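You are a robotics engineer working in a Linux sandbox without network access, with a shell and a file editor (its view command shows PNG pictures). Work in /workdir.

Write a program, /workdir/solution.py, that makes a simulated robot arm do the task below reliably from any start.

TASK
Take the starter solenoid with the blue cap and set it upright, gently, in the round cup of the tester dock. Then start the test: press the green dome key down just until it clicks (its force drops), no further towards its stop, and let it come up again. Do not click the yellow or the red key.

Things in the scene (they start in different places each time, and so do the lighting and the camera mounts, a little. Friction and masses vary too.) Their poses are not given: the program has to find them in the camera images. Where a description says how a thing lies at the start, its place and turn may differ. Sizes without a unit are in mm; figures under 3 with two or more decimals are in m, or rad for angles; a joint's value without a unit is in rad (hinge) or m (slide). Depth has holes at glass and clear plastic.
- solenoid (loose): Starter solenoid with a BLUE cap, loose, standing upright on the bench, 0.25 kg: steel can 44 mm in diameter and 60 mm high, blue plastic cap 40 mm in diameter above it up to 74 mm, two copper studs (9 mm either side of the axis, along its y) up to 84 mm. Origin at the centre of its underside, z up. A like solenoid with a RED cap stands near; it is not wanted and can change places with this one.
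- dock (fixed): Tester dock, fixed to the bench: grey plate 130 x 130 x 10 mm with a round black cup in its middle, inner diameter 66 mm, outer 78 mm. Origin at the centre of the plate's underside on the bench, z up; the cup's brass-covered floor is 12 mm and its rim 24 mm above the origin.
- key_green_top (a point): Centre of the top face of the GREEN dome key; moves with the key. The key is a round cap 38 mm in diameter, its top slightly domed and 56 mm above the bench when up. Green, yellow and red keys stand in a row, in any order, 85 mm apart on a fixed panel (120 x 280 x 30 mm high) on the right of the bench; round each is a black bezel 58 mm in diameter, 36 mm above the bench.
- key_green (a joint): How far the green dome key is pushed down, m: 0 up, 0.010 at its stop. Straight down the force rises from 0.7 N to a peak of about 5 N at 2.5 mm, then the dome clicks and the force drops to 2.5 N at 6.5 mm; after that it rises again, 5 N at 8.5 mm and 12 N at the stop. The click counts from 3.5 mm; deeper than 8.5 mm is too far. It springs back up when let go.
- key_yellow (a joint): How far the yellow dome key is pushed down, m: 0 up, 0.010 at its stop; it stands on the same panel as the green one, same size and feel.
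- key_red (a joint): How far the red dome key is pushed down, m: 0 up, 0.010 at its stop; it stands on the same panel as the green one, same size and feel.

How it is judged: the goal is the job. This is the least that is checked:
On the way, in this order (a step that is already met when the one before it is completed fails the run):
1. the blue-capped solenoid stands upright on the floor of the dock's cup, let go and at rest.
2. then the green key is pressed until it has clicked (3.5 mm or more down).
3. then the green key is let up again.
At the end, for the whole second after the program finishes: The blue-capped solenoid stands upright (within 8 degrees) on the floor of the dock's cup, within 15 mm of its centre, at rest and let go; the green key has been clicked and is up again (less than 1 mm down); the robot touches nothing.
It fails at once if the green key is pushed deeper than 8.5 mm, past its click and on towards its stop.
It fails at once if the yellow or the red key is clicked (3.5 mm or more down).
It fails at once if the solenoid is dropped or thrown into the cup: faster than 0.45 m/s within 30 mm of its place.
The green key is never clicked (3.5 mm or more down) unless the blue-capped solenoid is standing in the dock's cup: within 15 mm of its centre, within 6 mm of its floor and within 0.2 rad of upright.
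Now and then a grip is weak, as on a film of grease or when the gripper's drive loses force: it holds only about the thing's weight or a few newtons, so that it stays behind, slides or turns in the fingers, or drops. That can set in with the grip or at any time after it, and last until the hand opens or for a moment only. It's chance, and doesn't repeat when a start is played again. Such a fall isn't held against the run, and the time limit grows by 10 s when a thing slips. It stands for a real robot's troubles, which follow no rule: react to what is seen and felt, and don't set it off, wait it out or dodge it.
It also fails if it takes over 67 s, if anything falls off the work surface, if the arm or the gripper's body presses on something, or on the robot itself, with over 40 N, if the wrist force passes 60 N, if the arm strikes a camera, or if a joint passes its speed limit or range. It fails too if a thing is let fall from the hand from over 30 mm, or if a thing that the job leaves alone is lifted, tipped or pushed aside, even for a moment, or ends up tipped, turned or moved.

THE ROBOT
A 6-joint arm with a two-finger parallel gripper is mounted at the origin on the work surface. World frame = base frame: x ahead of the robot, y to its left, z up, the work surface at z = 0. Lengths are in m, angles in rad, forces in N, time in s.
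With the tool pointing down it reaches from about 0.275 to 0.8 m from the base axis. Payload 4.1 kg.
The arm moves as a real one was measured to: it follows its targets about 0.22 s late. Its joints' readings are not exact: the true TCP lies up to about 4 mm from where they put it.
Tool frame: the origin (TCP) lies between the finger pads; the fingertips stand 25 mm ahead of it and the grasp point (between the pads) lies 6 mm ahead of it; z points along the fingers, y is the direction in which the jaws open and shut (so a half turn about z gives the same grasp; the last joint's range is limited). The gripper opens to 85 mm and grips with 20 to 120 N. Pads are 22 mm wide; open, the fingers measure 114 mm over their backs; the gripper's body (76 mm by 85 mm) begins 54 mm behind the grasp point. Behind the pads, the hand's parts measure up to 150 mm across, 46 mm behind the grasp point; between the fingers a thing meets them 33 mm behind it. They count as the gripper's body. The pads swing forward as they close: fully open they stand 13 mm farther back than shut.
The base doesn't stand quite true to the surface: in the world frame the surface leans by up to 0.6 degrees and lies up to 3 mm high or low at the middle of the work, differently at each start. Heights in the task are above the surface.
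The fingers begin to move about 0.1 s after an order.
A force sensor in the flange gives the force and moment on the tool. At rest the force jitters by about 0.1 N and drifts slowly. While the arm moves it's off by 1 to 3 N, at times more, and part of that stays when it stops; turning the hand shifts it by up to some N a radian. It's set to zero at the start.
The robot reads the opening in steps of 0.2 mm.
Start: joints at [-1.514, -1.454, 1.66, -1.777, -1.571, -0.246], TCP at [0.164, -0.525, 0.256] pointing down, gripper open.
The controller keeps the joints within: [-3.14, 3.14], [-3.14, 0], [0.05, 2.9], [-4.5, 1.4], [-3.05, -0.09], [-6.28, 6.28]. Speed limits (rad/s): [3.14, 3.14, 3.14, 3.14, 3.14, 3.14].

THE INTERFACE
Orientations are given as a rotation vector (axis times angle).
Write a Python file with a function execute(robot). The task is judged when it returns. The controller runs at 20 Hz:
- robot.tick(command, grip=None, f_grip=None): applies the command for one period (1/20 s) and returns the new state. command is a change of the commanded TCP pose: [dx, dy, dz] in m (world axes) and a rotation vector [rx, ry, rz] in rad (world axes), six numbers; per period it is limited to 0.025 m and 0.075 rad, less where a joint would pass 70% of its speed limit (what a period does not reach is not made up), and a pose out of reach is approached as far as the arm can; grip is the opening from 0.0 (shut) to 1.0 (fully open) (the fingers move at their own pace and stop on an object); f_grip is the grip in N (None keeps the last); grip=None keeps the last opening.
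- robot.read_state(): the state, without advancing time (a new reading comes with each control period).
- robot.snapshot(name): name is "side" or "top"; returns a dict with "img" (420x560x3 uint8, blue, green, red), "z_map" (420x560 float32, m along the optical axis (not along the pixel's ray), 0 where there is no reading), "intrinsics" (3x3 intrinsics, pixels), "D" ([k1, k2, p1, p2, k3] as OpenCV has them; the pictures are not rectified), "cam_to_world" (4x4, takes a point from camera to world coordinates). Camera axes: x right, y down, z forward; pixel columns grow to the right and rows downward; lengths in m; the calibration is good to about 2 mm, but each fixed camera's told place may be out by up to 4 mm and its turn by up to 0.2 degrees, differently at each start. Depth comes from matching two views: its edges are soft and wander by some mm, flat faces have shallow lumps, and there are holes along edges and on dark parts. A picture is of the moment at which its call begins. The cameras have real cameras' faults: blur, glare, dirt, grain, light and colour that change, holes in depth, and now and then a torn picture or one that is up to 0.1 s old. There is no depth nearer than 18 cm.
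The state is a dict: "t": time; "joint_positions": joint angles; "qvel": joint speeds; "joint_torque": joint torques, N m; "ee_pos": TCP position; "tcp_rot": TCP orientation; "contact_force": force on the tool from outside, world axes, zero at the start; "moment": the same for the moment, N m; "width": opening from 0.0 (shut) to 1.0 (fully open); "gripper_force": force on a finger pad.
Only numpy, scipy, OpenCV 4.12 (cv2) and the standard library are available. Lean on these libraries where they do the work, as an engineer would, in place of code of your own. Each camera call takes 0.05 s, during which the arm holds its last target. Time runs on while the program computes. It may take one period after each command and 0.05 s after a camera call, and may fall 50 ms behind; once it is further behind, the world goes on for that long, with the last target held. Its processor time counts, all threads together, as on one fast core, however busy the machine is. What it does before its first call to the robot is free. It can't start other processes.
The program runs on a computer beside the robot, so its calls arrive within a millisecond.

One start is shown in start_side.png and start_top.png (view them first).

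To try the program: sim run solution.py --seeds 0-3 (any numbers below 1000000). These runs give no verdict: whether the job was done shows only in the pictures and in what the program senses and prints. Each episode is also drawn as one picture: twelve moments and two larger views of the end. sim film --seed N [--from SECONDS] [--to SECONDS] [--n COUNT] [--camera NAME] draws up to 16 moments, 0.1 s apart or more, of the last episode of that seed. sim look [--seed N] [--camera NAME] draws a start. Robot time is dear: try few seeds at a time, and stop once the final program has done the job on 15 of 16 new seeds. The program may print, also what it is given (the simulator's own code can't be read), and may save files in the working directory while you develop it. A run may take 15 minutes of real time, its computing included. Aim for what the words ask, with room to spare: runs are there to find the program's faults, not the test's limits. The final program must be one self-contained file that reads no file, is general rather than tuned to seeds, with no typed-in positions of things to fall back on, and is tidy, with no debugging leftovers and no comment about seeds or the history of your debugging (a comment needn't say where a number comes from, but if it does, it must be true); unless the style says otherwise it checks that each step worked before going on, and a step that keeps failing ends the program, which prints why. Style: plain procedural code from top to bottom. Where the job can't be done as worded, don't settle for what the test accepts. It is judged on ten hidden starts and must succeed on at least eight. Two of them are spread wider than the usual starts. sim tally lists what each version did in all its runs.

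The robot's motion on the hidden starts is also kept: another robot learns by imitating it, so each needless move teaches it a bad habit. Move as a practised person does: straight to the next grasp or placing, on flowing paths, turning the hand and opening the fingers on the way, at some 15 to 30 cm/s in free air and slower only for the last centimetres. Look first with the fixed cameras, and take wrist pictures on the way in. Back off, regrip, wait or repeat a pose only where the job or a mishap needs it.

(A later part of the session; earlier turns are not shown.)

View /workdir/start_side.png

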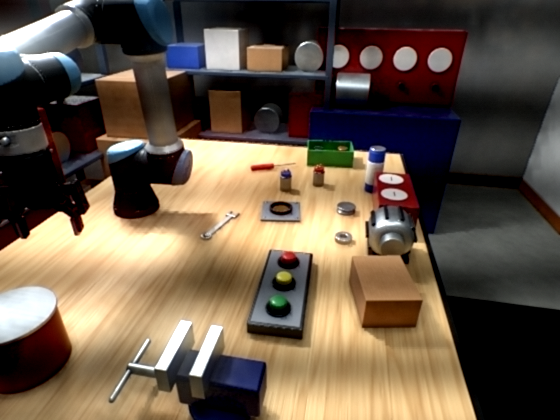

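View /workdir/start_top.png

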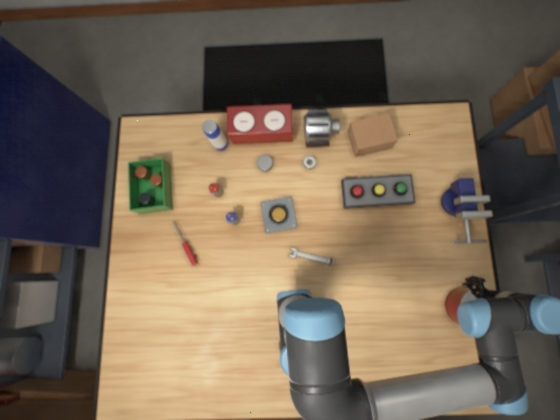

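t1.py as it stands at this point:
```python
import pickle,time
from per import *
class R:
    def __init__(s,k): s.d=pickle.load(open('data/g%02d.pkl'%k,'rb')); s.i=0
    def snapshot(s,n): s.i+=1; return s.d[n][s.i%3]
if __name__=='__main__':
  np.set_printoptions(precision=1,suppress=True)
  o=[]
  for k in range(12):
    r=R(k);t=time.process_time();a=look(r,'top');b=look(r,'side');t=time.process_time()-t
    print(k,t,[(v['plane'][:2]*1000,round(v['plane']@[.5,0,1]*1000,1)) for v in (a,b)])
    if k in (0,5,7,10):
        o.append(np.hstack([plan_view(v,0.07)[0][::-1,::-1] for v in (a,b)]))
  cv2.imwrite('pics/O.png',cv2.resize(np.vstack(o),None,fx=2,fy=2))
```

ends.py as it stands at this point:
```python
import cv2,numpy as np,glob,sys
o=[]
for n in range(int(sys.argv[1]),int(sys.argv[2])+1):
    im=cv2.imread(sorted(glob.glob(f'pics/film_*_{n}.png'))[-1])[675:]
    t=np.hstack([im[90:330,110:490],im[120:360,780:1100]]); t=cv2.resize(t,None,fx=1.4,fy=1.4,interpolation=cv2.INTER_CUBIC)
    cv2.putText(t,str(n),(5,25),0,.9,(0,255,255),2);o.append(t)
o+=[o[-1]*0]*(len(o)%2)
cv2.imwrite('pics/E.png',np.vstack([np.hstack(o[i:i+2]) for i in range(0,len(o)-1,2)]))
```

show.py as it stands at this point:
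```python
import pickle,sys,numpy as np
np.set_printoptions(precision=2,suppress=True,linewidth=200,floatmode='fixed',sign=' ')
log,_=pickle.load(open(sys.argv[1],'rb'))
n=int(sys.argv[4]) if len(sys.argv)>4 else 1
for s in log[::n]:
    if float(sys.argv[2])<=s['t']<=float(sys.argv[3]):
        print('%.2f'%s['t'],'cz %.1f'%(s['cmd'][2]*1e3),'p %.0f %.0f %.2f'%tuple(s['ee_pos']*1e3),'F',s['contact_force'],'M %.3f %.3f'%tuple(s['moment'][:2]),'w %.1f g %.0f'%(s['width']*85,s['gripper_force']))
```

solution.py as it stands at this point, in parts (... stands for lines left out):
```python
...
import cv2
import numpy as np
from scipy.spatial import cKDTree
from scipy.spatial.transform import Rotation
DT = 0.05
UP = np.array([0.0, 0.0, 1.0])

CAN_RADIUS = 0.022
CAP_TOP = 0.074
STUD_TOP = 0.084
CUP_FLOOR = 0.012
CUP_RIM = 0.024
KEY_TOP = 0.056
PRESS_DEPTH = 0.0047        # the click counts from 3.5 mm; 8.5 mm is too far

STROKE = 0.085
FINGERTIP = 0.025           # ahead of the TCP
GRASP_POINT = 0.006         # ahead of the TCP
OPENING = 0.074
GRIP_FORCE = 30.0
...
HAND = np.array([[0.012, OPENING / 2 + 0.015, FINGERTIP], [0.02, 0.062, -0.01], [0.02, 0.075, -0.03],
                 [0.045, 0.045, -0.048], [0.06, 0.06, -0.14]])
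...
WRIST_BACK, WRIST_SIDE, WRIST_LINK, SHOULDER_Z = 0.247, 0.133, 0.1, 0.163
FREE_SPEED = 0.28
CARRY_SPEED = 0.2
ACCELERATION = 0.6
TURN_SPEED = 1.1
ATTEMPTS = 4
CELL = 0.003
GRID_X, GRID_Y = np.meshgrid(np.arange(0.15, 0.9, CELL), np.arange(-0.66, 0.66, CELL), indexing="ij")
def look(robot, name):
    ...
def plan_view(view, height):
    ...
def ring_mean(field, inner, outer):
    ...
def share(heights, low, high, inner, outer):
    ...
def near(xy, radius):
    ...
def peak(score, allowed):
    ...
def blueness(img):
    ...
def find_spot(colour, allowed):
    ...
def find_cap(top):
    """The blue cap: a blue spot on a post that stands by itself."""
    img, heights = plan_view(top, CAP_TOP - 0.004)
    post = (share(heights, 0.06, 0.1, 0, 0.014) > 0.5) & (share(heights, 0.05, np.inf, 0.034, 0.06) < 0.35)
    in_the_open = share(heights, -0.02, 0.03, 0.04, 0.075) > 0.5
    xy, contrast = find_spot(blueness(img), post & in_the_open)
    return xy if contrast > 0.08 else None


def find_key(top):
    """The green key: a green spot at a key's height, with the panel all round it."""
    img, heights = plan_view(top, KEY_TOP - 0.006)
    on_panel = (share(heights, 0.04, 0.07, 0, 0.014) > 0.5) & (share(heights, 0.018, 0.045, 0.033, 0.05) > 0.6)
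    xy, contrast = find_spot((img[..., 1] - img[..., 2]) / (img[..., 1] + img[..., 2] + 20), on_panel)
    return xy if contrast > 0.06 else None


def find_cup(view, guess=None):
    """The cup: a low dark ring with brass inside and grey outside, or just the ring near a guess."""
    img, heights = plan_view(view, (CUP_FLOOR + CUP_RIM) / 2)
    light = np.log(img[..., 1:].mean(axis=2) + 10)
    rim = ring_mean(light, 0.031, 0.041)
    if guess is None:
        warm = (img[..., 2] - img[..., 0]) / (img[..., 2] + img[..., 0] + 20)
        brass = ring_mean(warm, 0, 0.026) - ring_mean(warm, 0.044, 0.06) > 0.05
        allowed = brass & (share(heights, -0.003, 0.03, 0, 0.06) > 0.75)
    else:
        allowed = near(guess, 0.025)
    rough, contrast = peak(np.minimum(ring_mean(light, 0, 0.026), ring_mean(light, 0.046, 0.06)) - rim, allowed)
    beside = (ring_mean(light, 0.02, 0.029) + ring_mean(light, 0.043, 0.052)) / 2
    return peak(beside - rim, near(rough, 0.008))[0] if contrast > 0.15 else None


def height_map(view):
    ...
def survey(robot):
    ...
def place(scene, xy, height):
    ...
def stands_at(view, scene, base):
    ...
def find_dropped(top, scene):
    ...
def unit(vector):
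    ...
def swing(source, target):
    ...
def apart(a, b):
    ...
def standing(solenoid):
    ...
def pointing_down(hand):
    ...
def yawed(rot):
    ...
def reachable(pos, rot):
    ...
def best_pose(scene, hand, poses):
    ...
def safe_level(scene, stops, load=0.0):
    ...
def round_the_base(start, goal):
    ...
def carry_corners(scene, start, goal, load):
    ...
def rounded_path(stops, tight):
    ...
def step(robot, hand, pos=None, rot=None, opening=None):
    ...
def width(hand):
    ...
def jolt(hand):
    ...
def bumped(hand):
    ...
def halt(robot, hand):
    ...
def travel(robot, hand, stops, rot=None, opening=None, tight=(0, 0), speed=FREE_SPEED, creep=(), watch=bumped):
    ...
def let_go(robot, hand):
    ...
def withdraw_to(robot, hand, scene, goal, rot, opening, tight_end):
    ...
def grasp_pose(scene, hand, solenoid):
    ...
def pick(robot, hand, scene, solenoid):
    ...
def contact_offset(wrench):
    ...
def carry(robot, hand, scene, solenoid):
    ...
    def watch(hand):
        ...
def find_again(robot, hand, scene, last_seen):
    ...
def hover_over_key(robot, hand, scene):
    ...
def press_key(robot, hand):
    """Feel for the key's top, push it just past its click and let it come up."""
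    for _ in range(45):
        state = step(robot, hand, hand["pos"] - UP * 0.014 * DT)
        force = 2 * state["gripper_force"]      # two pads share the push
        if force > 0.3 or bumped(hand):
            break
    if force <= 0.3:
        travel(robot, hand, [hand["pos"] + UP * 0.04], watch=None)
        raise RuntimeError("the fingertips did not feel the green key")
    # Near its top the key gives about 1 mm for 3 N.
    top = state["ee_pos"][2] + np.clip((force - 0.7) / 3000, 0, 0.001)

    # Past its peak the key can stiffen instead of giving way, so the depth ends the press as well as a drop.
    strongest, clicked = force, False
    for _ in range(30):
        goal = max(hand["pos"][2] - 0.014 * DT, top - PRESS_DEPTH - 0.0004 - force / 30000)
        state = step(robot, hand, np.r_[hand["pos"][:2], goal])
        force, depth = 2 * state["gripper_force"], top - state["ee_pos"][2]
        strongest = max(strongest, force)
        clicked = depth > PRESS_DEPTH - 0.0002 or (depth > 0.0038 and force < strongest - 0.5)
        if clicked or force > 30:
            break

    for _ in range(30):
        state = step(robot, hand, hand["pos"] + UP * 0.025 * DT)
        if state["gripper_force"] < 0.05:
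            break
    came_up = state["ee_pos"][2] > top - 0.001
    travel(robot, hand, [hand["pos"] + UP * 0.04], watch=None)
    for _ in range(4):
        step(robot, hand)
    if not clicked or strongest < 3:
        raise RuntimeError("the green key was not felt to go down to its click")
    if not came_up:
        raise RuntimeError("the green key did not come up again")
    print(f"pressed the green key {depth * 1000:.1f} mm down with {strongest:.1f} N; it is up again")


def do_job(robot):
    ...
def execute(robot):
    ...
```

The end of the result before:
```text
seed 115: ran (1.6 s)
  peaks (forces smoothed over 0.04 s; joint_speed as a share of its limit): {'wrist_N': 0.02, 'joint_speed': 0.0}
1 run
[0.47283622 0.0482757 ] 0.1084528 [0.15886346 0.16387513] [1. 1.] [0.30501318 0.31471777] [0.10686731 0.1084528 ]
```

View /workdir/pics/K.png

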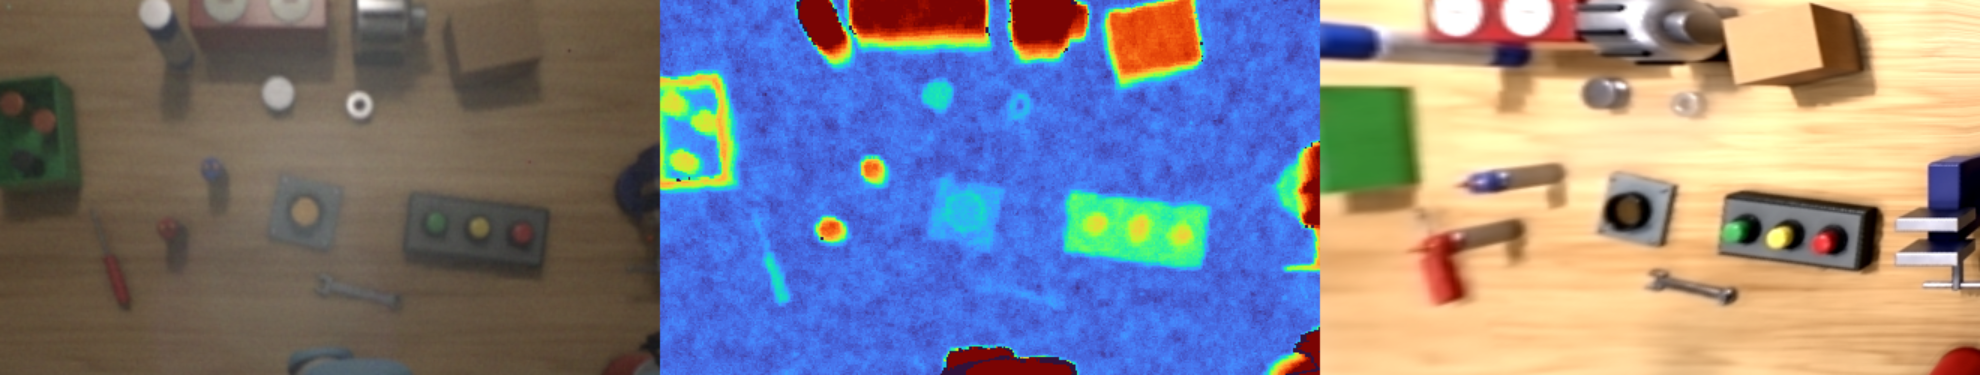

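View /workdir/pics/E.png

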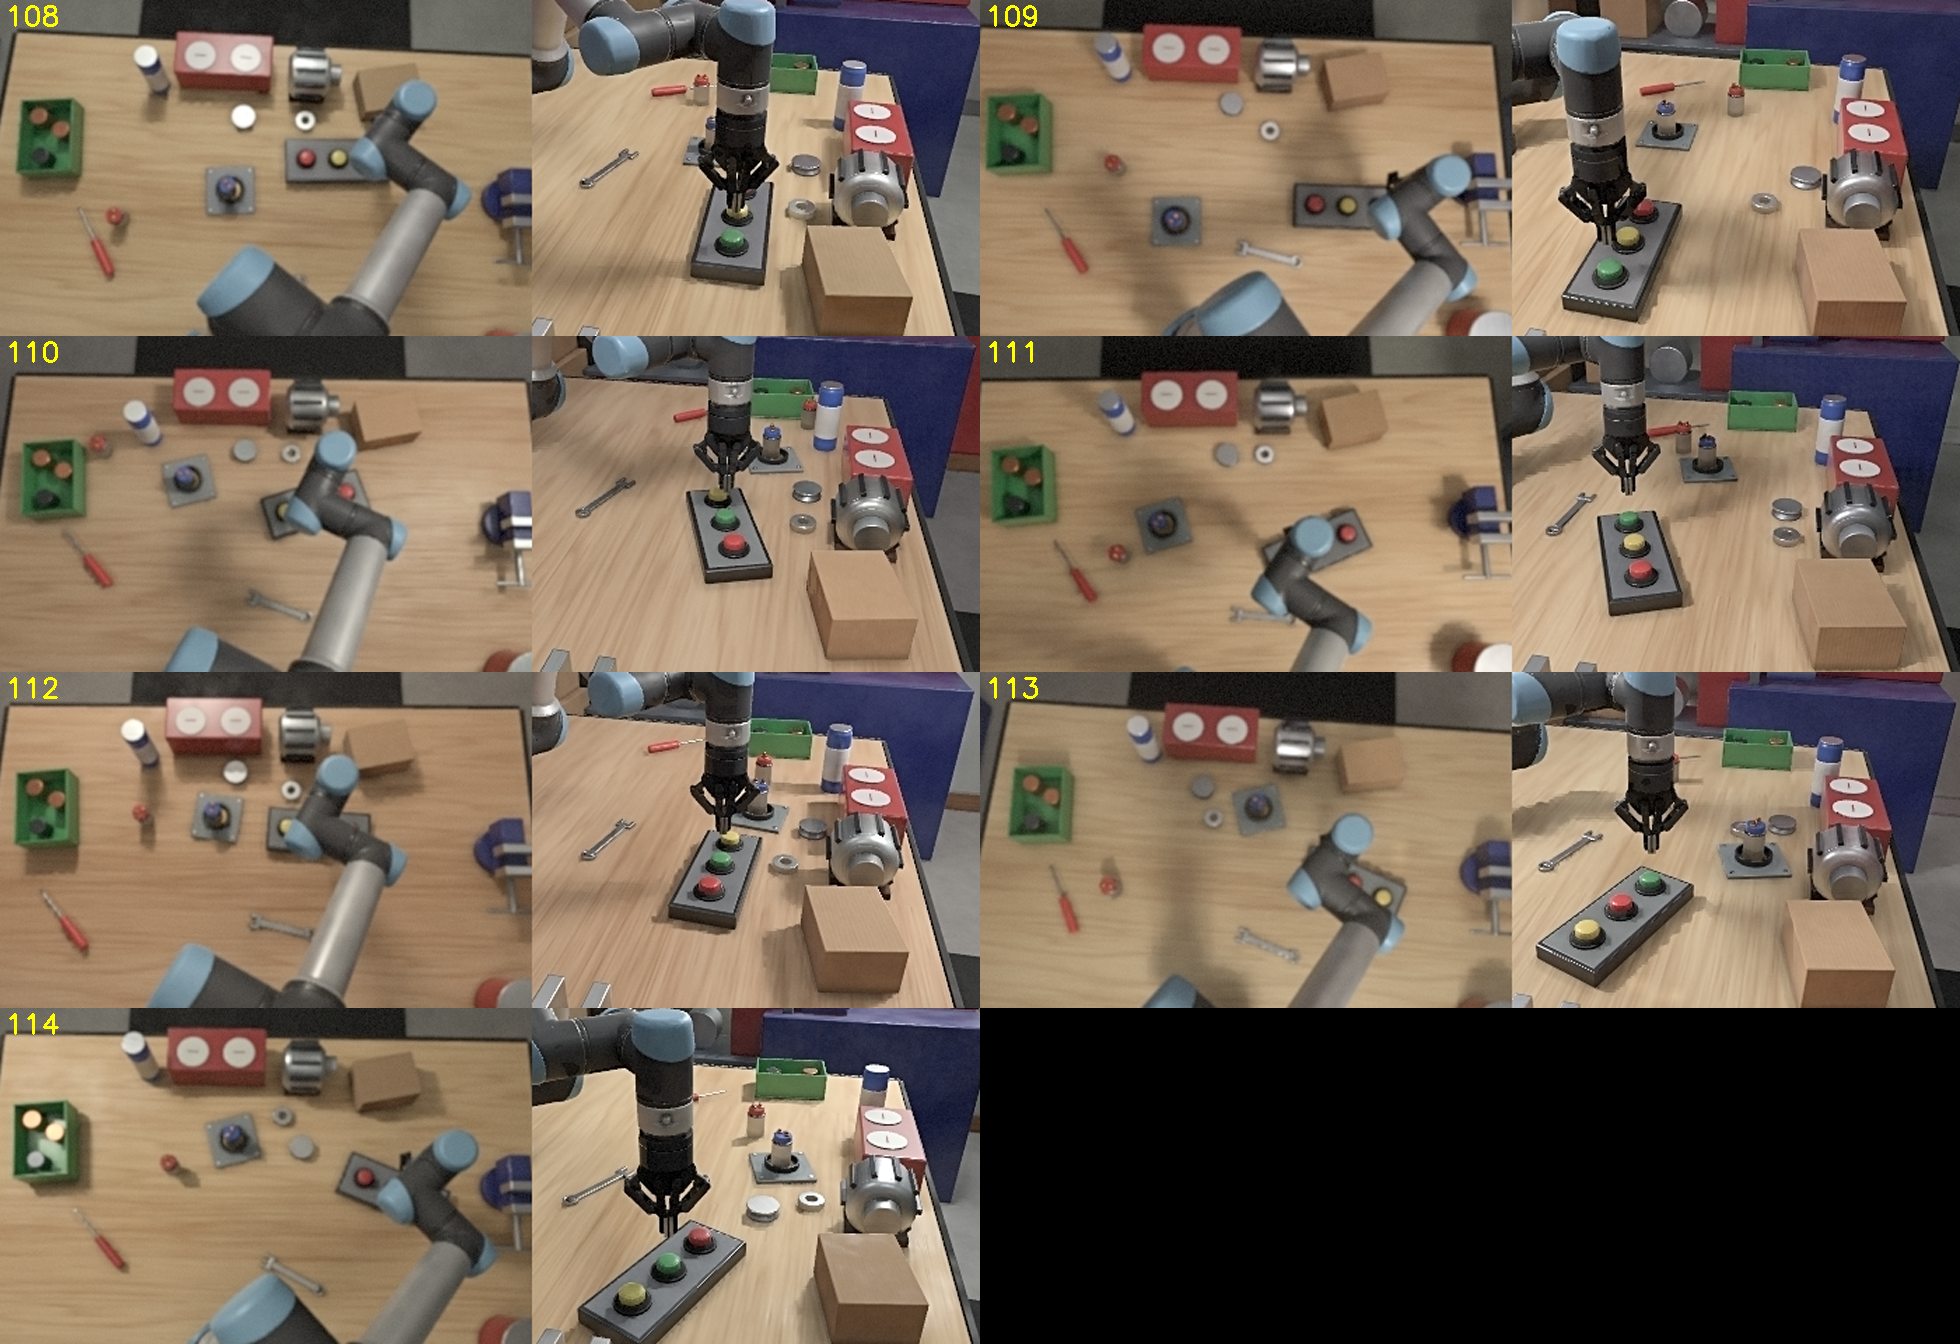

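```bash
cd /workdir; python3 - <<'E'
s=open('solution.py').read()
def rep(a,b):
    global s
    assert s.count(a)==1,a
    s=s.replace(a,b)
rep("contrast > 0.08","contrast > 0.03");rep("contrast > 0.06","contrast > 0.015");rep("contrast > 0.15","contrast > 0.025")
rep("ring_mean(warm, 0.044, 0.06) > 0.05","ring_mean(warm, 0.044, 0.06) > 0.02")
rep("allowed = brass & (share(heights, -0.003, 0.03, 0, 0.06) > 0.75)","allowed = brass & (share(heights, 0.003, 0.03, 0, 0.06) > 0.65)")
open('solution.py','w').write(s)
E
cat > t7.py <<'E'
import numpy as np,solution as S
from t1 import R
rng=np.random.default_rng(0); pk=S.peak; rec=[]
def spy(a,b): r=pk(a,b); rec.append(r[1]); return r
S.peak=spy
for k in range(13):
    top=S.look(R(k),'top'); fs=(S.find_cap,S.find_cup,S.find_key); ref=[f(top) for f in fs]; line=f'{k:2d} dock share %.2f'%S.share(S.plan_view(top,.018)[1],.003,.03,0,.06)[S.near(ref[1],.003)].mean()
    m=np.median(top['img'][100:280,150:420])
    for gain,haze in ((1,0),(.5,40),(.35,55)):
        v=dict(top,img=(top['img']*(gain*90/m if haze else 1)+haze+rng.normal(0,2*(haze>0),top['img'].shape)).astype(np.float32)); line+=' |'
        for f,r in zip(fs,ref):
            rec.clear(); p=f(v); line+=' %s(%.2f)'%('MISS' if p is None else '%.1f'%(np.linalg.norm(p-r)*1e3),rec[0])
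    print(line)
E
python3 t7.py
```

```text
 0 dock share 0.99 | 0.0(0.30) 0.0(0.48) 0.0(0.20) | 0.2(0.12) 0.1(0.21) 0.7(0.08) | 0.5(0.08) 0.2(0.14) 0.3(0.06)
 1 dock share 0.99 | 0.0(0.22) 0.0(0.40) 0.0(0.22) | 0.9(0.12) 0.1(0.18) 0.6(0.09) | 0.6(0.08) 0.3(0.12) 1.1(0.06)
 2 dock share 0.99 | 0.0(0.42) 0.0(0.41) 0.0(0.20) | 0.1(0.21) 0.1(0.18) 0.4(0.10) | 0.2(0.14) 0.1(0.12) 0.4(0.06)
 3 dock share 0.99 | 0.0(0.42) 0.0(0.51) 0.0(0.23) | 0.3(0.20) 0.2(0.22) 0.9(0.10) | 0.1(0.14) 0.1(0.14) 1.3(0.06)
 4 dock share 1.00 | 0.0(0.34) 0.0(0.53) 0.0(0.23) | 0.5(0.15) 0.0(0.25) 0.2(0.09) | 0.7(0.10) 0.1(0.16) 1.5(0.06)
 5 dock share 1.00 | 0.0(0.34) 0.0(0.33) 0.0(0.22) | 0.5(0.16) 0.3(0.15) 1.3(0.10) | 0.4(0.10) 0.4(0.10) 1.2(0.07)
 6 dock share 1.00 | 0.0(0.40) 0.0(0.50) 0.0(0.22) | 0.1(0.19) 0.1(0.22) 0.7(0.10) | 0.3(0.13) 0.4(0.14) 0.6(0.07)
 7 dock share 1.00 | 0.0(0.36) 0.0(0.45) 0.0(0.23) | 0.6(0.18) 0.1(0.21) 1.3(0.11) | 0.4(0.12) 0.2(0.14) 1.5(0.07)
 8 dock share 1.00 | 0.0(0.39) 0.0(0.46) 0.0(0.21) | 0.1(0.19) 0.2(0.21) 2.4(0.10) | 0.1(0.11) 0.1(0.14) 2.9(0.06)
 9 dock share 1.00 | 0.0(0.31) 0.0(0.44) 0.0(0.23) | 0.1(0.15) 0.1(0.19) 0.6(0.11) | 1.1(0.10) 0.1(0.12) 0.6(0.07)
10 dock share 1.00 | 0.0(0.30) 0.0(0.35) 0.0(0.16) | 0.3(0.14) 0.2(0.15) 0.3(0.07) | 0.8(0.09) 0.2(0.10) 0.4(0.05)
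11 dock share 1.00 | 0.0(0.39) 0.0(0.42) 0.0(0.23) | 0.5(0.19) 0.2(0.19) 0.3(0.10) | 0.8(0.12) 0.2(0.12) 1.1(0.07)
12 dock share 0.99 | 0.0(0.14) 0.0(0.11) 0.0(0.10) | 0.2(0.08) 0.3(0.06) 0.5(0.05) | 1.4(0.05) 0.4(0.04) 1.2(0.04)
```

```bash
cd /workdir; python3 - <<'E'
s=open('solution.py').read()
def rep(a,b):
    global s
    assert s.count(a)==1,a
    s=s.replace(a,b)
rep("allowed = brass & (share(heights, 0.003, 0.03, 0, 0.06) > 0.65)","allowed, least = brass & (share(heights, 0.003, 0.03, 0, 0.06) > 0.65), 0.025")
rep("allowed = near(guess, 0.025)","allowed, least = near(guess, 0.025), 0.15")
rep("contrast > 0.025","contrast > least")
open('solution.py','w').write(s)
E
sim run solution.py --seeds 115-115 | grep -v drawn; sim run solution.py --seeds 200-207 | grep -v -e drawn -e printed; python3 ends.py 200 207
```

View /workdir/pics/E.png

```text
seed 115: ran (14.37 s, 0.23 s of it while the program computed)
  peaks (forces smoothed over 0.04 s; joint_speed as a share of its limit): {'wrist_N': 23.77, 'joint_speed': 0.23}
  printed:
    pressed the green key 4.5 mm down with 17.1 N; it is up again
1 run
seed 200: ran (14.36 s, 0.21 s of it while the program computed)
  peaks (forces smoothed over 0.04 s; joint_speed as a share of its limit): {'wrist_N': 19.64, 'joint_speed': 0.24}
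    pressed the green key 4.6 mm down with 17.2 N; it is up again
seed 201: ran (16.24 s, 0.19 s of it while the program computed)
  peaks (forces smoothed over 0.04 s; joint_speed as a share of its limit): {'wrist_N': 16.78, 'joint_speed': 0.25}
    pressed the green key 4.5 mm down with 14.2 N; it is up again
seed 202: ran (14.44 s, 0.19 s of it while the program computed)
  peaks (forces smoothed over 0.04 s; joint_speed as a share of its limit): {'wrist_N': 28.28, 'joint_speed': 0.24}
    pressed the green key 4.5 mm down with 15.3 N; it is up again
seed 203: ran (14.76 s, 0.16 s of it while the program computed)
  peaks (forces smoothed over 0.04 s; joint_speed as a share of its limit): {'wrist_N': 18.45, 'joint_speed': 0.21}
    pressed the green key 4.6 mm down with 16.1 N; it is up again
seed 204: ran (16.28 s, 0.18 s of it while the program computed)
  peaks (forces smoothed over 0.04 s; joint_speed as a share of its limit): {'wrist_N': 17.66, 'joint_speed': 0.24}
    pressed the green key 4.5 mm down with 15.0 N; it is up again
seed 205: ran (15.34 s, 0.14 s of it while the program computed)
  peaks (forces smoothed over 0.04 s; joint_speed as a share of its limit): {'wrist_N': 17.6, 'joint_speed': 0.24}
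    pressed the green key 4.5 mm down with 15.0 N; it is up again
seed 206: ran (16.62 s, 0.22 s of it while the program computed)
  peaks (forces smoothed over 0.04 s; joint_speed as a share of its limit): {'wrist_N': 16.39, 'joint_speed': 0.26}
    stopped: the green key was not felt to go down to its click
seed 207: ran (16.29 s, 0.19 s of it while the program computed)
  peaks (forces smoothed over 0.04 s; joint_speed as a share of its limit): {'wrist_N': 19.45, 'joint_speed': 0.24}
    pressed the green key 4.6 mm down with 16.6 N; it is up again
8 run
```

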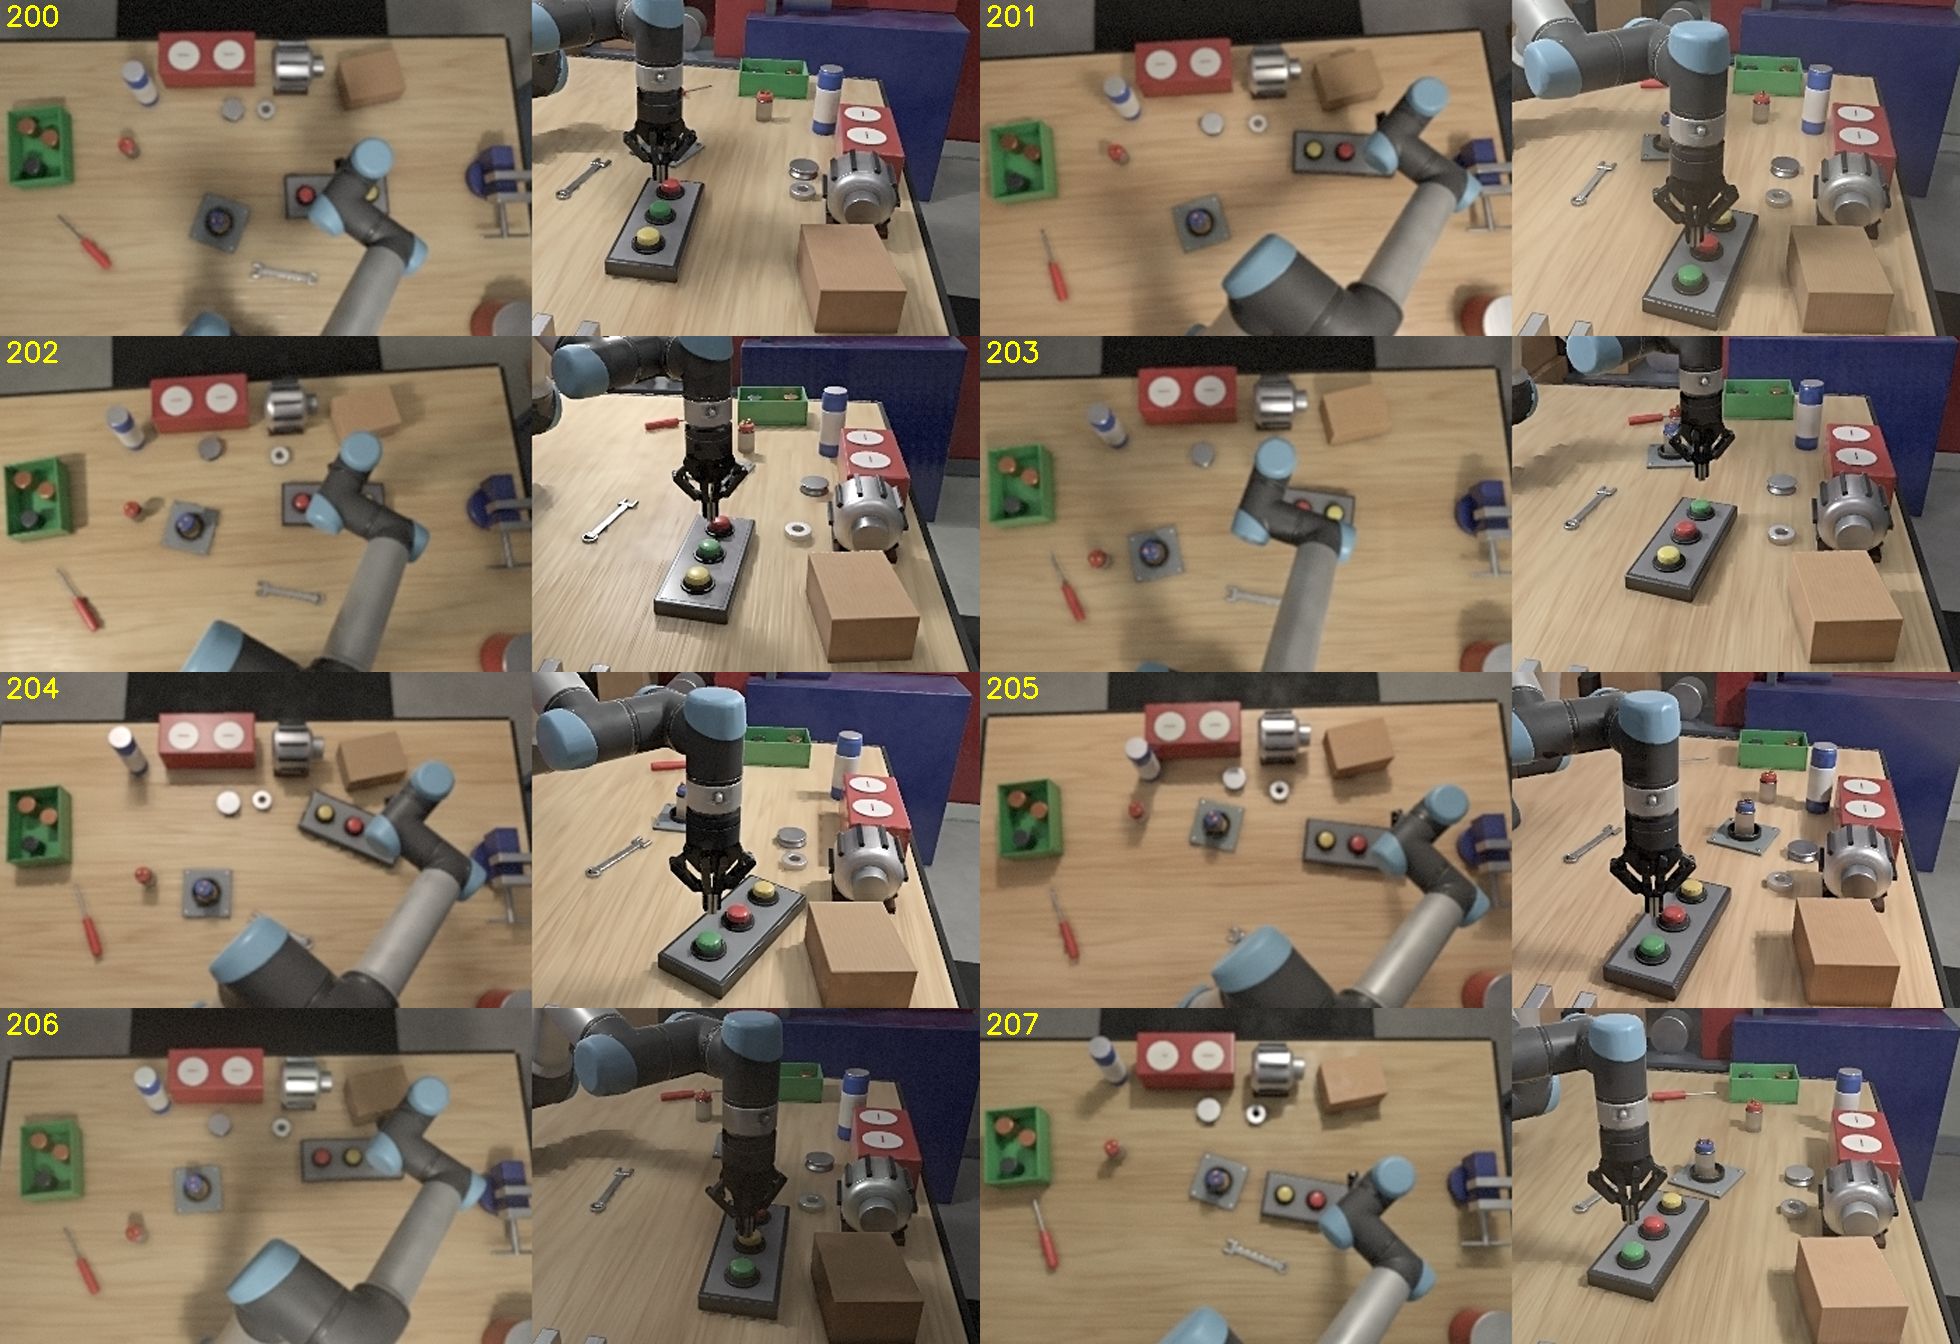

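```bash
cd /workdir; rm -f logs/*; python3 - <<'E'
s=open('solution.py').read()
a='''        goal = max(hand["pos"][2] - 0.014 * DT, top - PRESS_DEPTH - 0.0004 - force / 30000)
        state = step(robot, hand, np.r_[hand["pos"][:2], goal])
'''
b='''        # The arm lags and gives a little: command the depth briskly, then creep on until it is read.
        to_go = hand["pos"][2] - (top - PRESS_DEPTH - 0.0003)
        state = step(robot, hand, hand["pos"] - UP * np.clip(to_go, 0.002 * DT, 0.014 * DT))
'''
assert a in s
s=s.replace(a,b).replace("clicked = depth > PRESS_DEPTH - 0.0002 or","clicked = depth > PRESS_DEPTH or").replace("PRESS_DEPTH = 0.0047","PRESS_DEPTH = 0.0045").replace("top - PRESS_DEPTH - 0.0003","top - PRESS_DEPTH - 0.0005")
open('solution.py','w').write(s)
E
cat solution.py wrap.py > dev.py; sim run dev.py --seeds 206-206; python3 show.py logs/*.pkl 13 14.6
```

```text
seed 206: ran (15.82 s, 0.17 s of it while the program computed)
  peaks (forces smoothed over 0.04 s; joint_speed as a share of its limit): {'wrist_N': 18.31, 'joint_speed': 0.26}
  printed:
    pressed the green key 4.6 mm down with 15.4 N; it is up again
    /workdir/logs/1799216975399.pkl end t=14.5
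seed 206 drawn, picture: /workdir/pics/film_57_206.png
1 run
13.03 cz 75.0 p 621 -320 76.51 F [-6.71  3.74 13.63] M 1.027 1.763 w 0.0 g 6
13.07 cz 74.9 p 621 -320 76.40 F [-7.24  4.36 14.03] M 1.083 1.847 w 0.0 g 7
13.12 cz 74.8 p 621 -320 76.32 F [-7.18  4.43 14.55] M 1.138 1.912 w 0.0 g 7
13.18 cz 74.7 p 621 -320 76.23 F [-7.52  4.15 15.16] M 1.191 1.991 w 0.0 g 7
13.22 cz 74.6 p 621 -320 76.16 F [-7.74  4.83 15.69] M 1.226 2.048 w 0.0 g 7
13.28 cz 74.5 p 621 -320 76.09 F [-7.97  4.43 15.94] M 1.267 2.127 w 0.0 g 8
13.32 cz 75.7 p 621 -320 76.02 F [-8.18  5.25 16.68] M 1.312 2.184 w 0.0 g 8
13.38 cz 77.0 p 621 -320 76.01 F [-7.98  4.92 15.63] M 1.240 2.084 w 0.0 g 8
13.43 cz 78.2 p 621 -320 76.15 F [-6.59  3.97 12.41] M 1.031 1.741 w 0.0 g 6
13.47 cz 79.5 p 621 -320 76.47 F [-4.61  2.72  8.95] M 0.723 1.267 w 0.0 g 4
13.53 cz 80.7 p 621 -320 76.96 F [-2.93  1.78  5.71] M 0.453 0.804 w 0.0 g 2
13.57 cz 82.0 p 621 -320 77.66 F [-2.39  1.80  4.82] M 0.344 0.630 w 0.0 g 2
13.62 cz 83.2 p 621 -320 78.61 F [-2.58  1.55  3.70] M 0.361 0.617 w 0.0 g 2
13.68 cz 84.5 p 621 -320 79.67 F [-2.05  1.25  2.58] M 0.295 0.488 w 0.0 g 1
13.72 cz 85.7 p 621 -320 80.73 F [-0.09  0.13 -0.31] M 0.046 0.078 w 0.0 g 0
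13.78 cz 87.0 p 621 -320 81.80 F [ 0.04  0.05 -0.54] M 0.004 -0.004 w 0.0 g 0
13.82 cz 87.8 p 621 -320 82.96 F [ 0.28  0.18 -0.23] M 0.005 0.006 w 0.0 g 0
13.88 cz 89.6 p 621 -320 84.14 F [-0.51 -0.46 -0.41] M 0.016 0.024 w 0.0 g 0
13.93 cz 93.0 p 621 -320 85.31 F [-0.17 -0.34 -0.16] M -0.006 0.005 w 0.0 g 0
13.97 cz 97.6 p 621 -320 86.67 F [ 0.10  0.01 -0.02] M 0.016 0.005 w 0.0 g 0
14.03 cz 103.5 p 621 -320 88.52 F [ 0.29  0.03 -0.77] M 0.014 0.003 w 0.0 g 0
14.07 cz 110.5 p 621 -320 91.13 F [ 0.57 -0.34 -1.04] M -0.010 0.004 w 0.0 g 0
14.12 cz 116.4 p 621 -320 94.68 F [ 0.49  0.29 -1.34] M 0.001 0.010 w 0.0 g 0
14.18 cz 121.0 p 621 -320 99.14 F [ 0.68 -0.16 -0.65] M -0.013 -0.015 w 0.0 g 0
14.22 cz 124.3 p 621 -320 104.13 F [-0.43 -0.27 -0.65] M -0.014 -0.005 w 0.0 g 0
14.28 cz 126.2 p 621 -320 109.14 F [-0.52 -0.41 -0.29] M 0.008 0.009 w 0.0 g 0
14.32 cz 127.0 p 622 -320 113.76 F [-0.31 -0.04 -0.64] M 0.000 0.013 w 0.0 g 0
14.38 cz 127.0 p 622 -320 117.65 F [ 0.13 -0.27 -0.76] M -0.008 0.003 w 0.0 g 0
14.43 cz 127.0 p 622 -320 120.67 F [-0.20 -0.45  0.41] M -0.019 0.014 w 0.0 g 0
14.47 cz 127.0 p 622 -320 122.82 F [ 0.43 -0.70 -0.16] M -0.017 -0.002 w 0.0 g 0
14.53 cz 127.0 p 621 -320 124.28 F [ 0.19 -0.25 -0.23] M -0.001 0.017 w 0.0 g 0
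```

```bash
cd /workdir; sim run solution.py --seeds 300-307 | grep -v -e drawn -e printed; python3 ends.py 300 307; cp pics/E.png pics/E1.png; sim run solution.py --seeds 308-315 | grep -v -e drawn -e printed; python3 ends.py 308 315; sim tally | tail -4
```

View /workdir/pics/E1.png

View /workdir/pics/E.png

```text
seed 300: ran (16.43 s, 0.18 s of it while the program computed)
  peaks (forces smoothed over 0.04 s; joint_speed as a share of its limit): {'wrist_N': 19.3, 'joint_speed': 0.24}
    pressed the green key 4.6 mm down with 16.4 N; it is up again
seed 301: ran (15.19 s, 0.24 s of it while the program computed)
  peaks (forces smoothed over 0.04 s; joint_speed as a share of its limit): {'wrist_N': 18.63, 'joint_speed': 0.25}
    pressed the green key 4.5 mm down with 15.9 N; it is up again
seed 302: ran (15.11 s, 0.21 s of it while the program computed)
  peaks (forces smoothed over 0.04 s; joint_speed as a share of its limit): {'wrist_N': 18.82, 'joint_speed': 0.26}
    pressed the green key 4.5 mm down with 15.9 N; it is up again
seed 303: ran (18.67 s, 0.23 s of it while the program computed)
  peaks (forces smoothed over 0.04 s; joint_speed as a share of its limit): {'wrist_N': 22.59, 'joint_speed': 0.26}
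    the solenoid slipped in the fingers
    the solenoid stayed behind; gripping it again
    pressed the green key 4.6 mm down with 17.4 N; it is up again
seed 304: ran (15.42 s, 0.17 s of it while the program computed)
  peaks (forces smoothed over 0.04 s; joint_speed as a share of its limit): {'wrist_N': 18.57, 'joint_speed': 0.25}
    pressed the green key 4.5 mm down with 15.5 N; it is up again
seed 305: ran (14.18 s, 0.18 s of it while the program computed)
  peaks (forces smoothed over 0.04 s; joint_speed as a share of its limit): {'wrist_N': 17.93, 'joint_speed': 0.34}
    pressed the green key 4.6 mm down with 15.2 N; it is up again
seed 306: ran (16.18 s, 0.18 s of it while the program computed)
  peaks (forces smoothed over 0.04 s; joint_speed as a share of its limit): {'wrist_N': 18.45, 'joint_speed': 0.24}
    pressed the green key 4.5 mm down with 15.4 N; it is up again
seed 307: ran (14.42 s, 0.17 s of it while the program computed)
  peaks (forces smoothed over 0.04 s; joint_speed as a share of its limit): {'wrist_N': 19.95, 'joint_speed': 0.26}
    pressed the green key 4.6 mm down with 17.1 N; it is up again
8 run
seed 308: ran (14.74 s, 0.24 s of it while the program computed)
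  peaks (forces smoothed over 0.04 s; joint_speed as a share of its limit): {'wrist_N': 18.26, 'joint_speed': 0.23}
    pressed the green key 4.5 mm down with 15.4 N; it is up again
seed 309: ran (15.92 s, 0.12 s of it while the program computed)
  peaks (forces smoothed over 0.04 s; joint_speed as a share of its limit): {'wrist_N': 19.62, 'joint_speed': 0.24}
    pressed the green key 4.6 mm down with 16.7 N; it is up again
seed 310: ran (15.64 s, 0.19 s of it while the program computed)
  peaks (forces smoothed over 0.04 s; joint_speed as a share of its limit): {'wrist_N': 20.03, 'joint_speed': 0.24}
    pressed the green key 4.6 mm down with 17.2 N; it is up again
seed 311: ran (16.67 s, 0.17 s of it while the program computed)
  peaks (forces smoothed over 0.04 s; joint_speed as a share of its limit): {'wrist_N': 18.12, 'joint_speed': 0.26}
    pressed the green key 4.5 mm down with 15.4 N; it is up again
seed 312: ran (15.67 s, 0.17 s of it while the program computed)
  peaks (forces smoothed over 0.04 s; joint_speed as a share of its limit): {'wrist_N': 19.96, 'joint_speed': 0.24}
    pressed the green key 4.6 mm down with 17.1 N; it is up again
seed 313: ran (15.17 s, 0.22 s of it while the program computed)
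  peaks (forces smoothed over 0.04 s; joint_speed as a share of its limit): {'wrist_N': 18.44, 'joint_speed': 0.25}
    pressed the green key 4.6 mm down with 15.6 N; it is up again
seed 314: ran (15.39 s, 0.09 s of it while the program computed)
  peaks (forces smoothed over 0.04 s; joint_speed as a share of its limit): {'wrist_N': 18.45, 'joint_speed': 0.22}
    pressed the green key 4.5 mm down with 15.6 N; it is up again
seed 315: ran (14.96 s, 0.21 s of it while the program computed)
  peaks (forces smoothed over 0.04 s; joint_speed as a share of its limit): {'wrist_N': 20.08, 'joint_speed': 0.25}
    pressed the green key 4.6 mm down with 17.1 N; it is up again
8 run
version 17, solution.py: 16 runs, on seeds 100-115; peak wrist force 21 N, highest fall 0 mm, largest shift of a thing to be left alone 0 mm
version 18, solution.py: 9 runs, on seeds 115,200-207; peak wrist force 28 N, highest fall 0 mm, largest shift of a thing to be left alone 0 mm
version 19, dev.py: 1 runs, on seeds 206; peak wrist force 18 N, highest fall 0 mm, largest shift of a thing to be left alone 0 mm
version 20, solution.py as it stands: 16 runs, on seeds 300-315; peak wrist force 23 N, highest fall 0 mm, largest shift of a thing to be left alone 0 mm
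```

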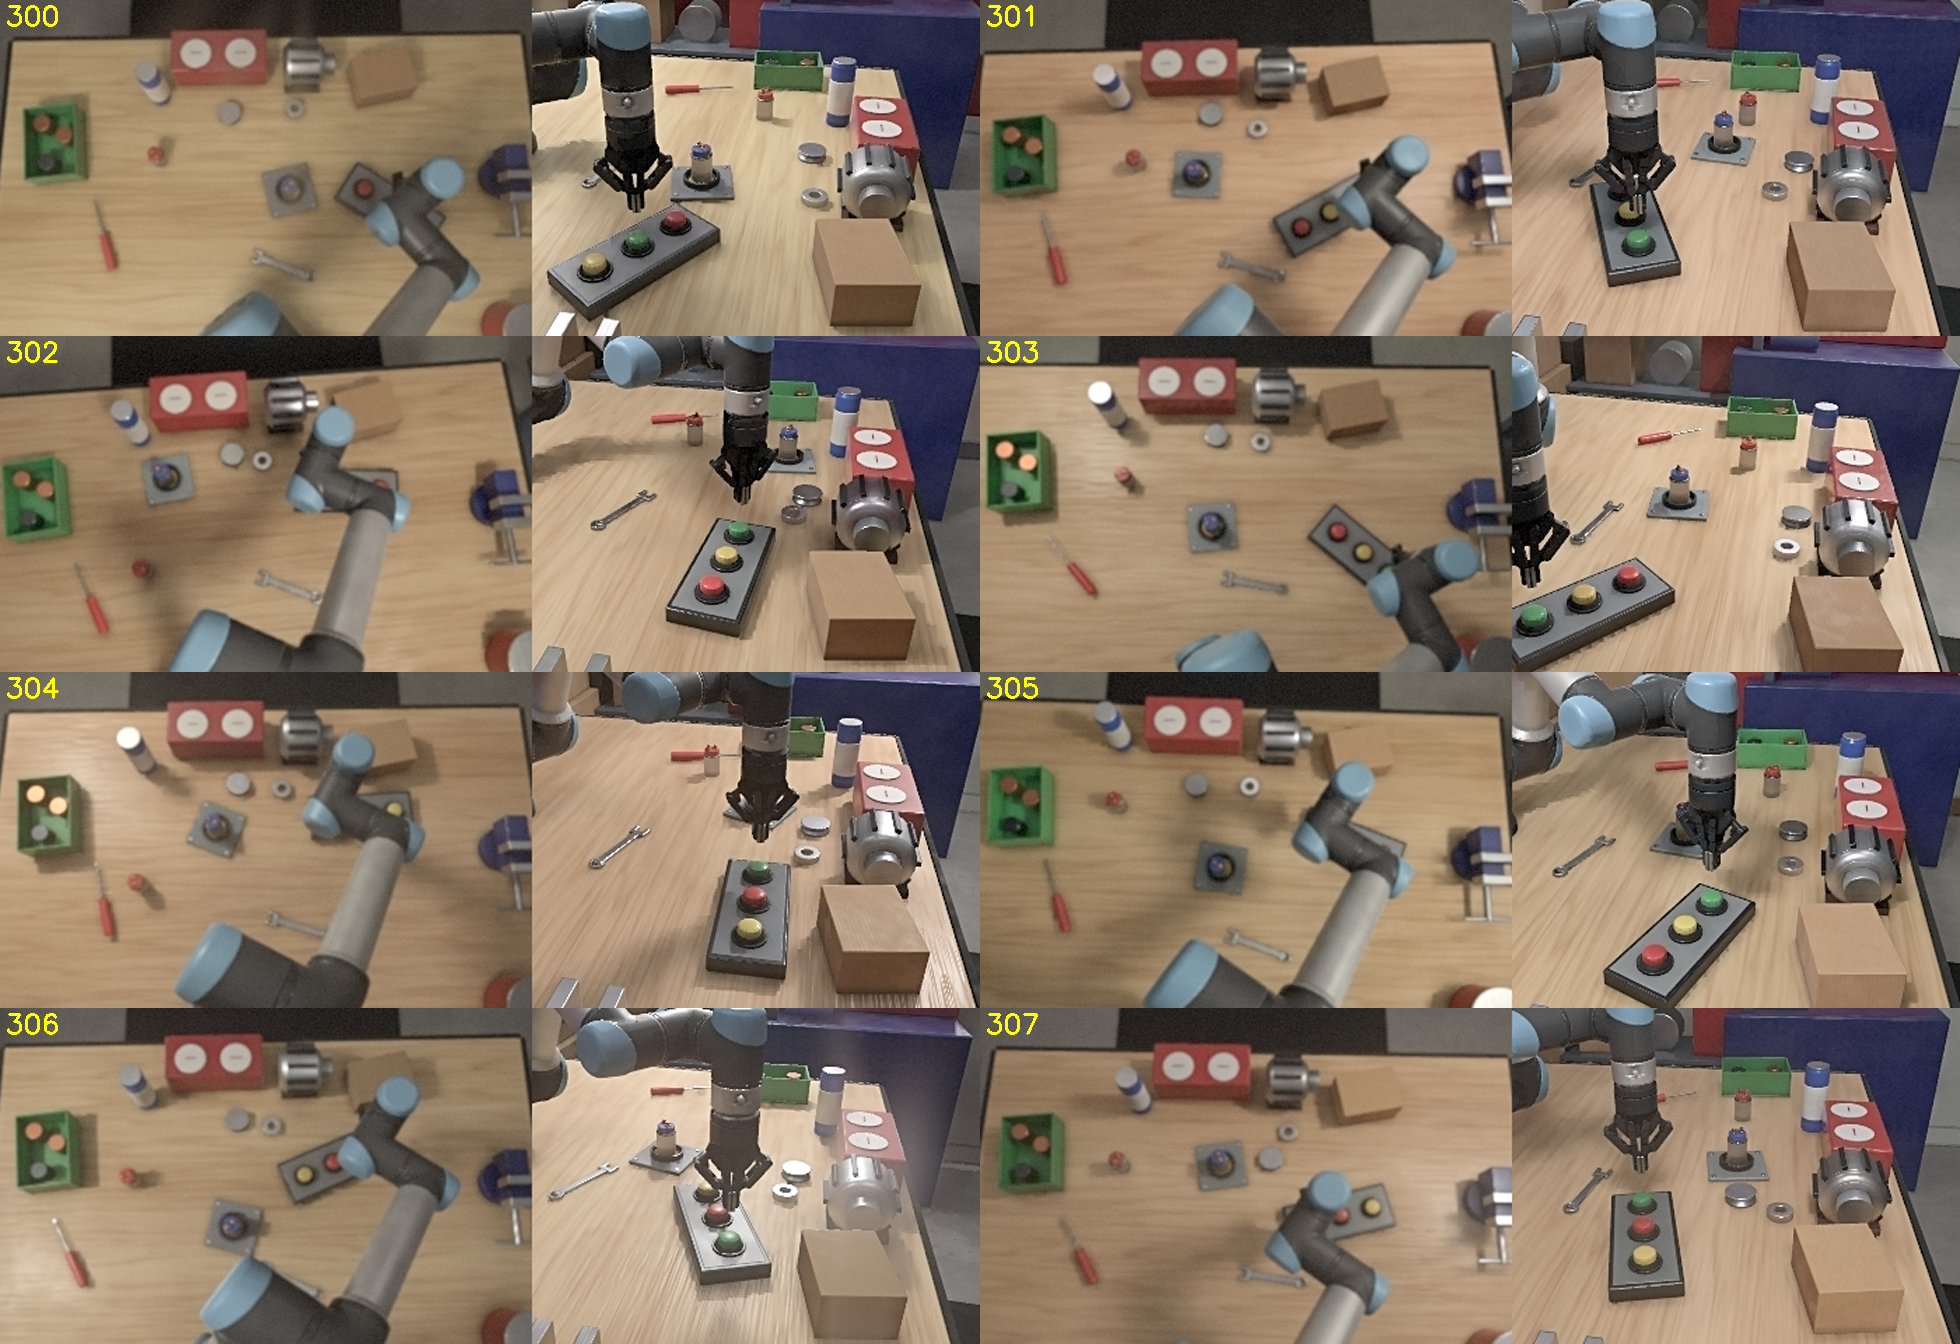

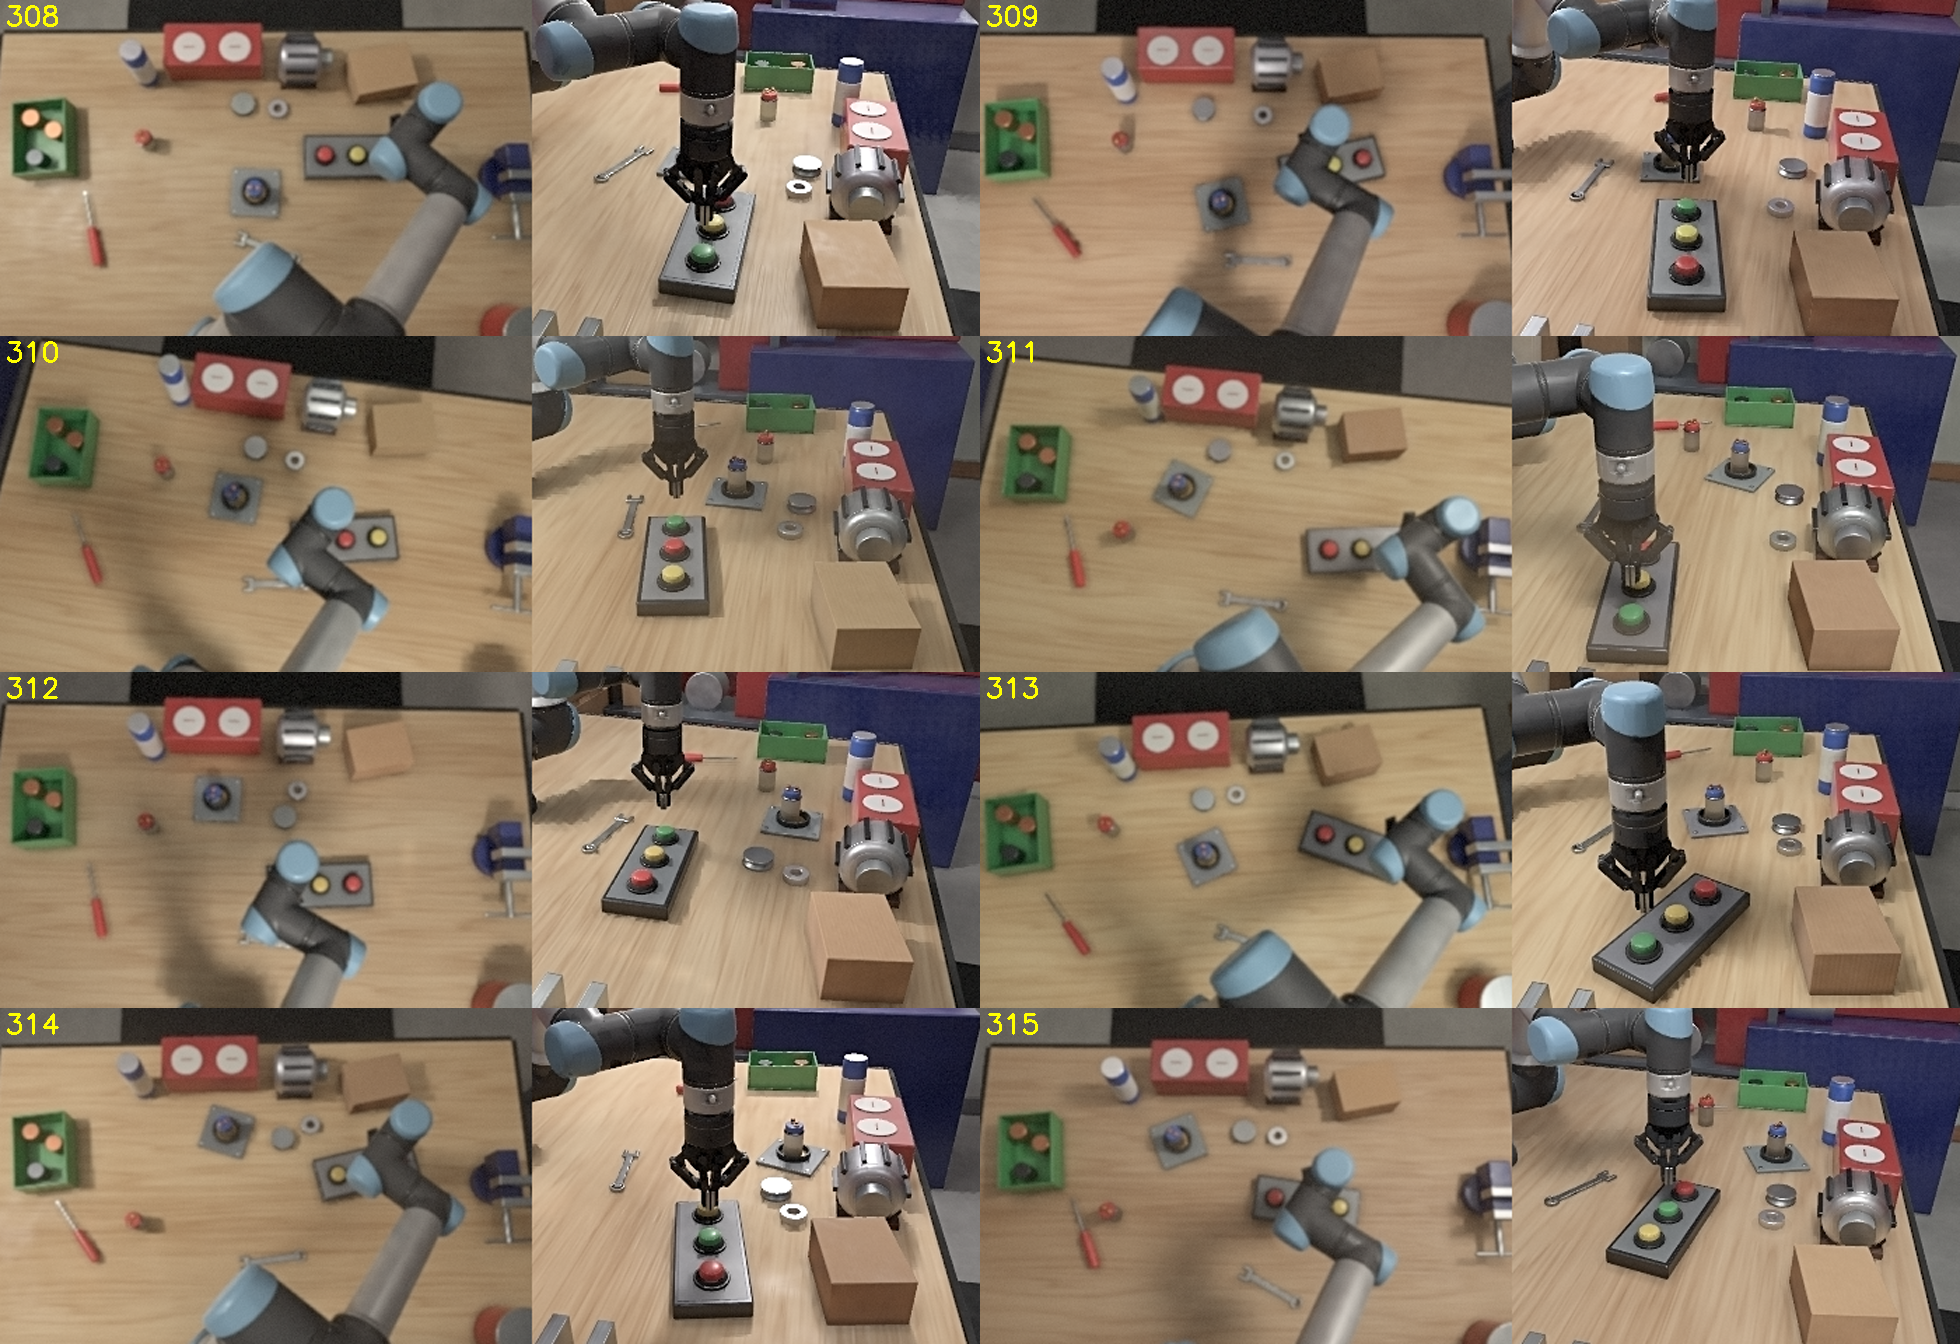

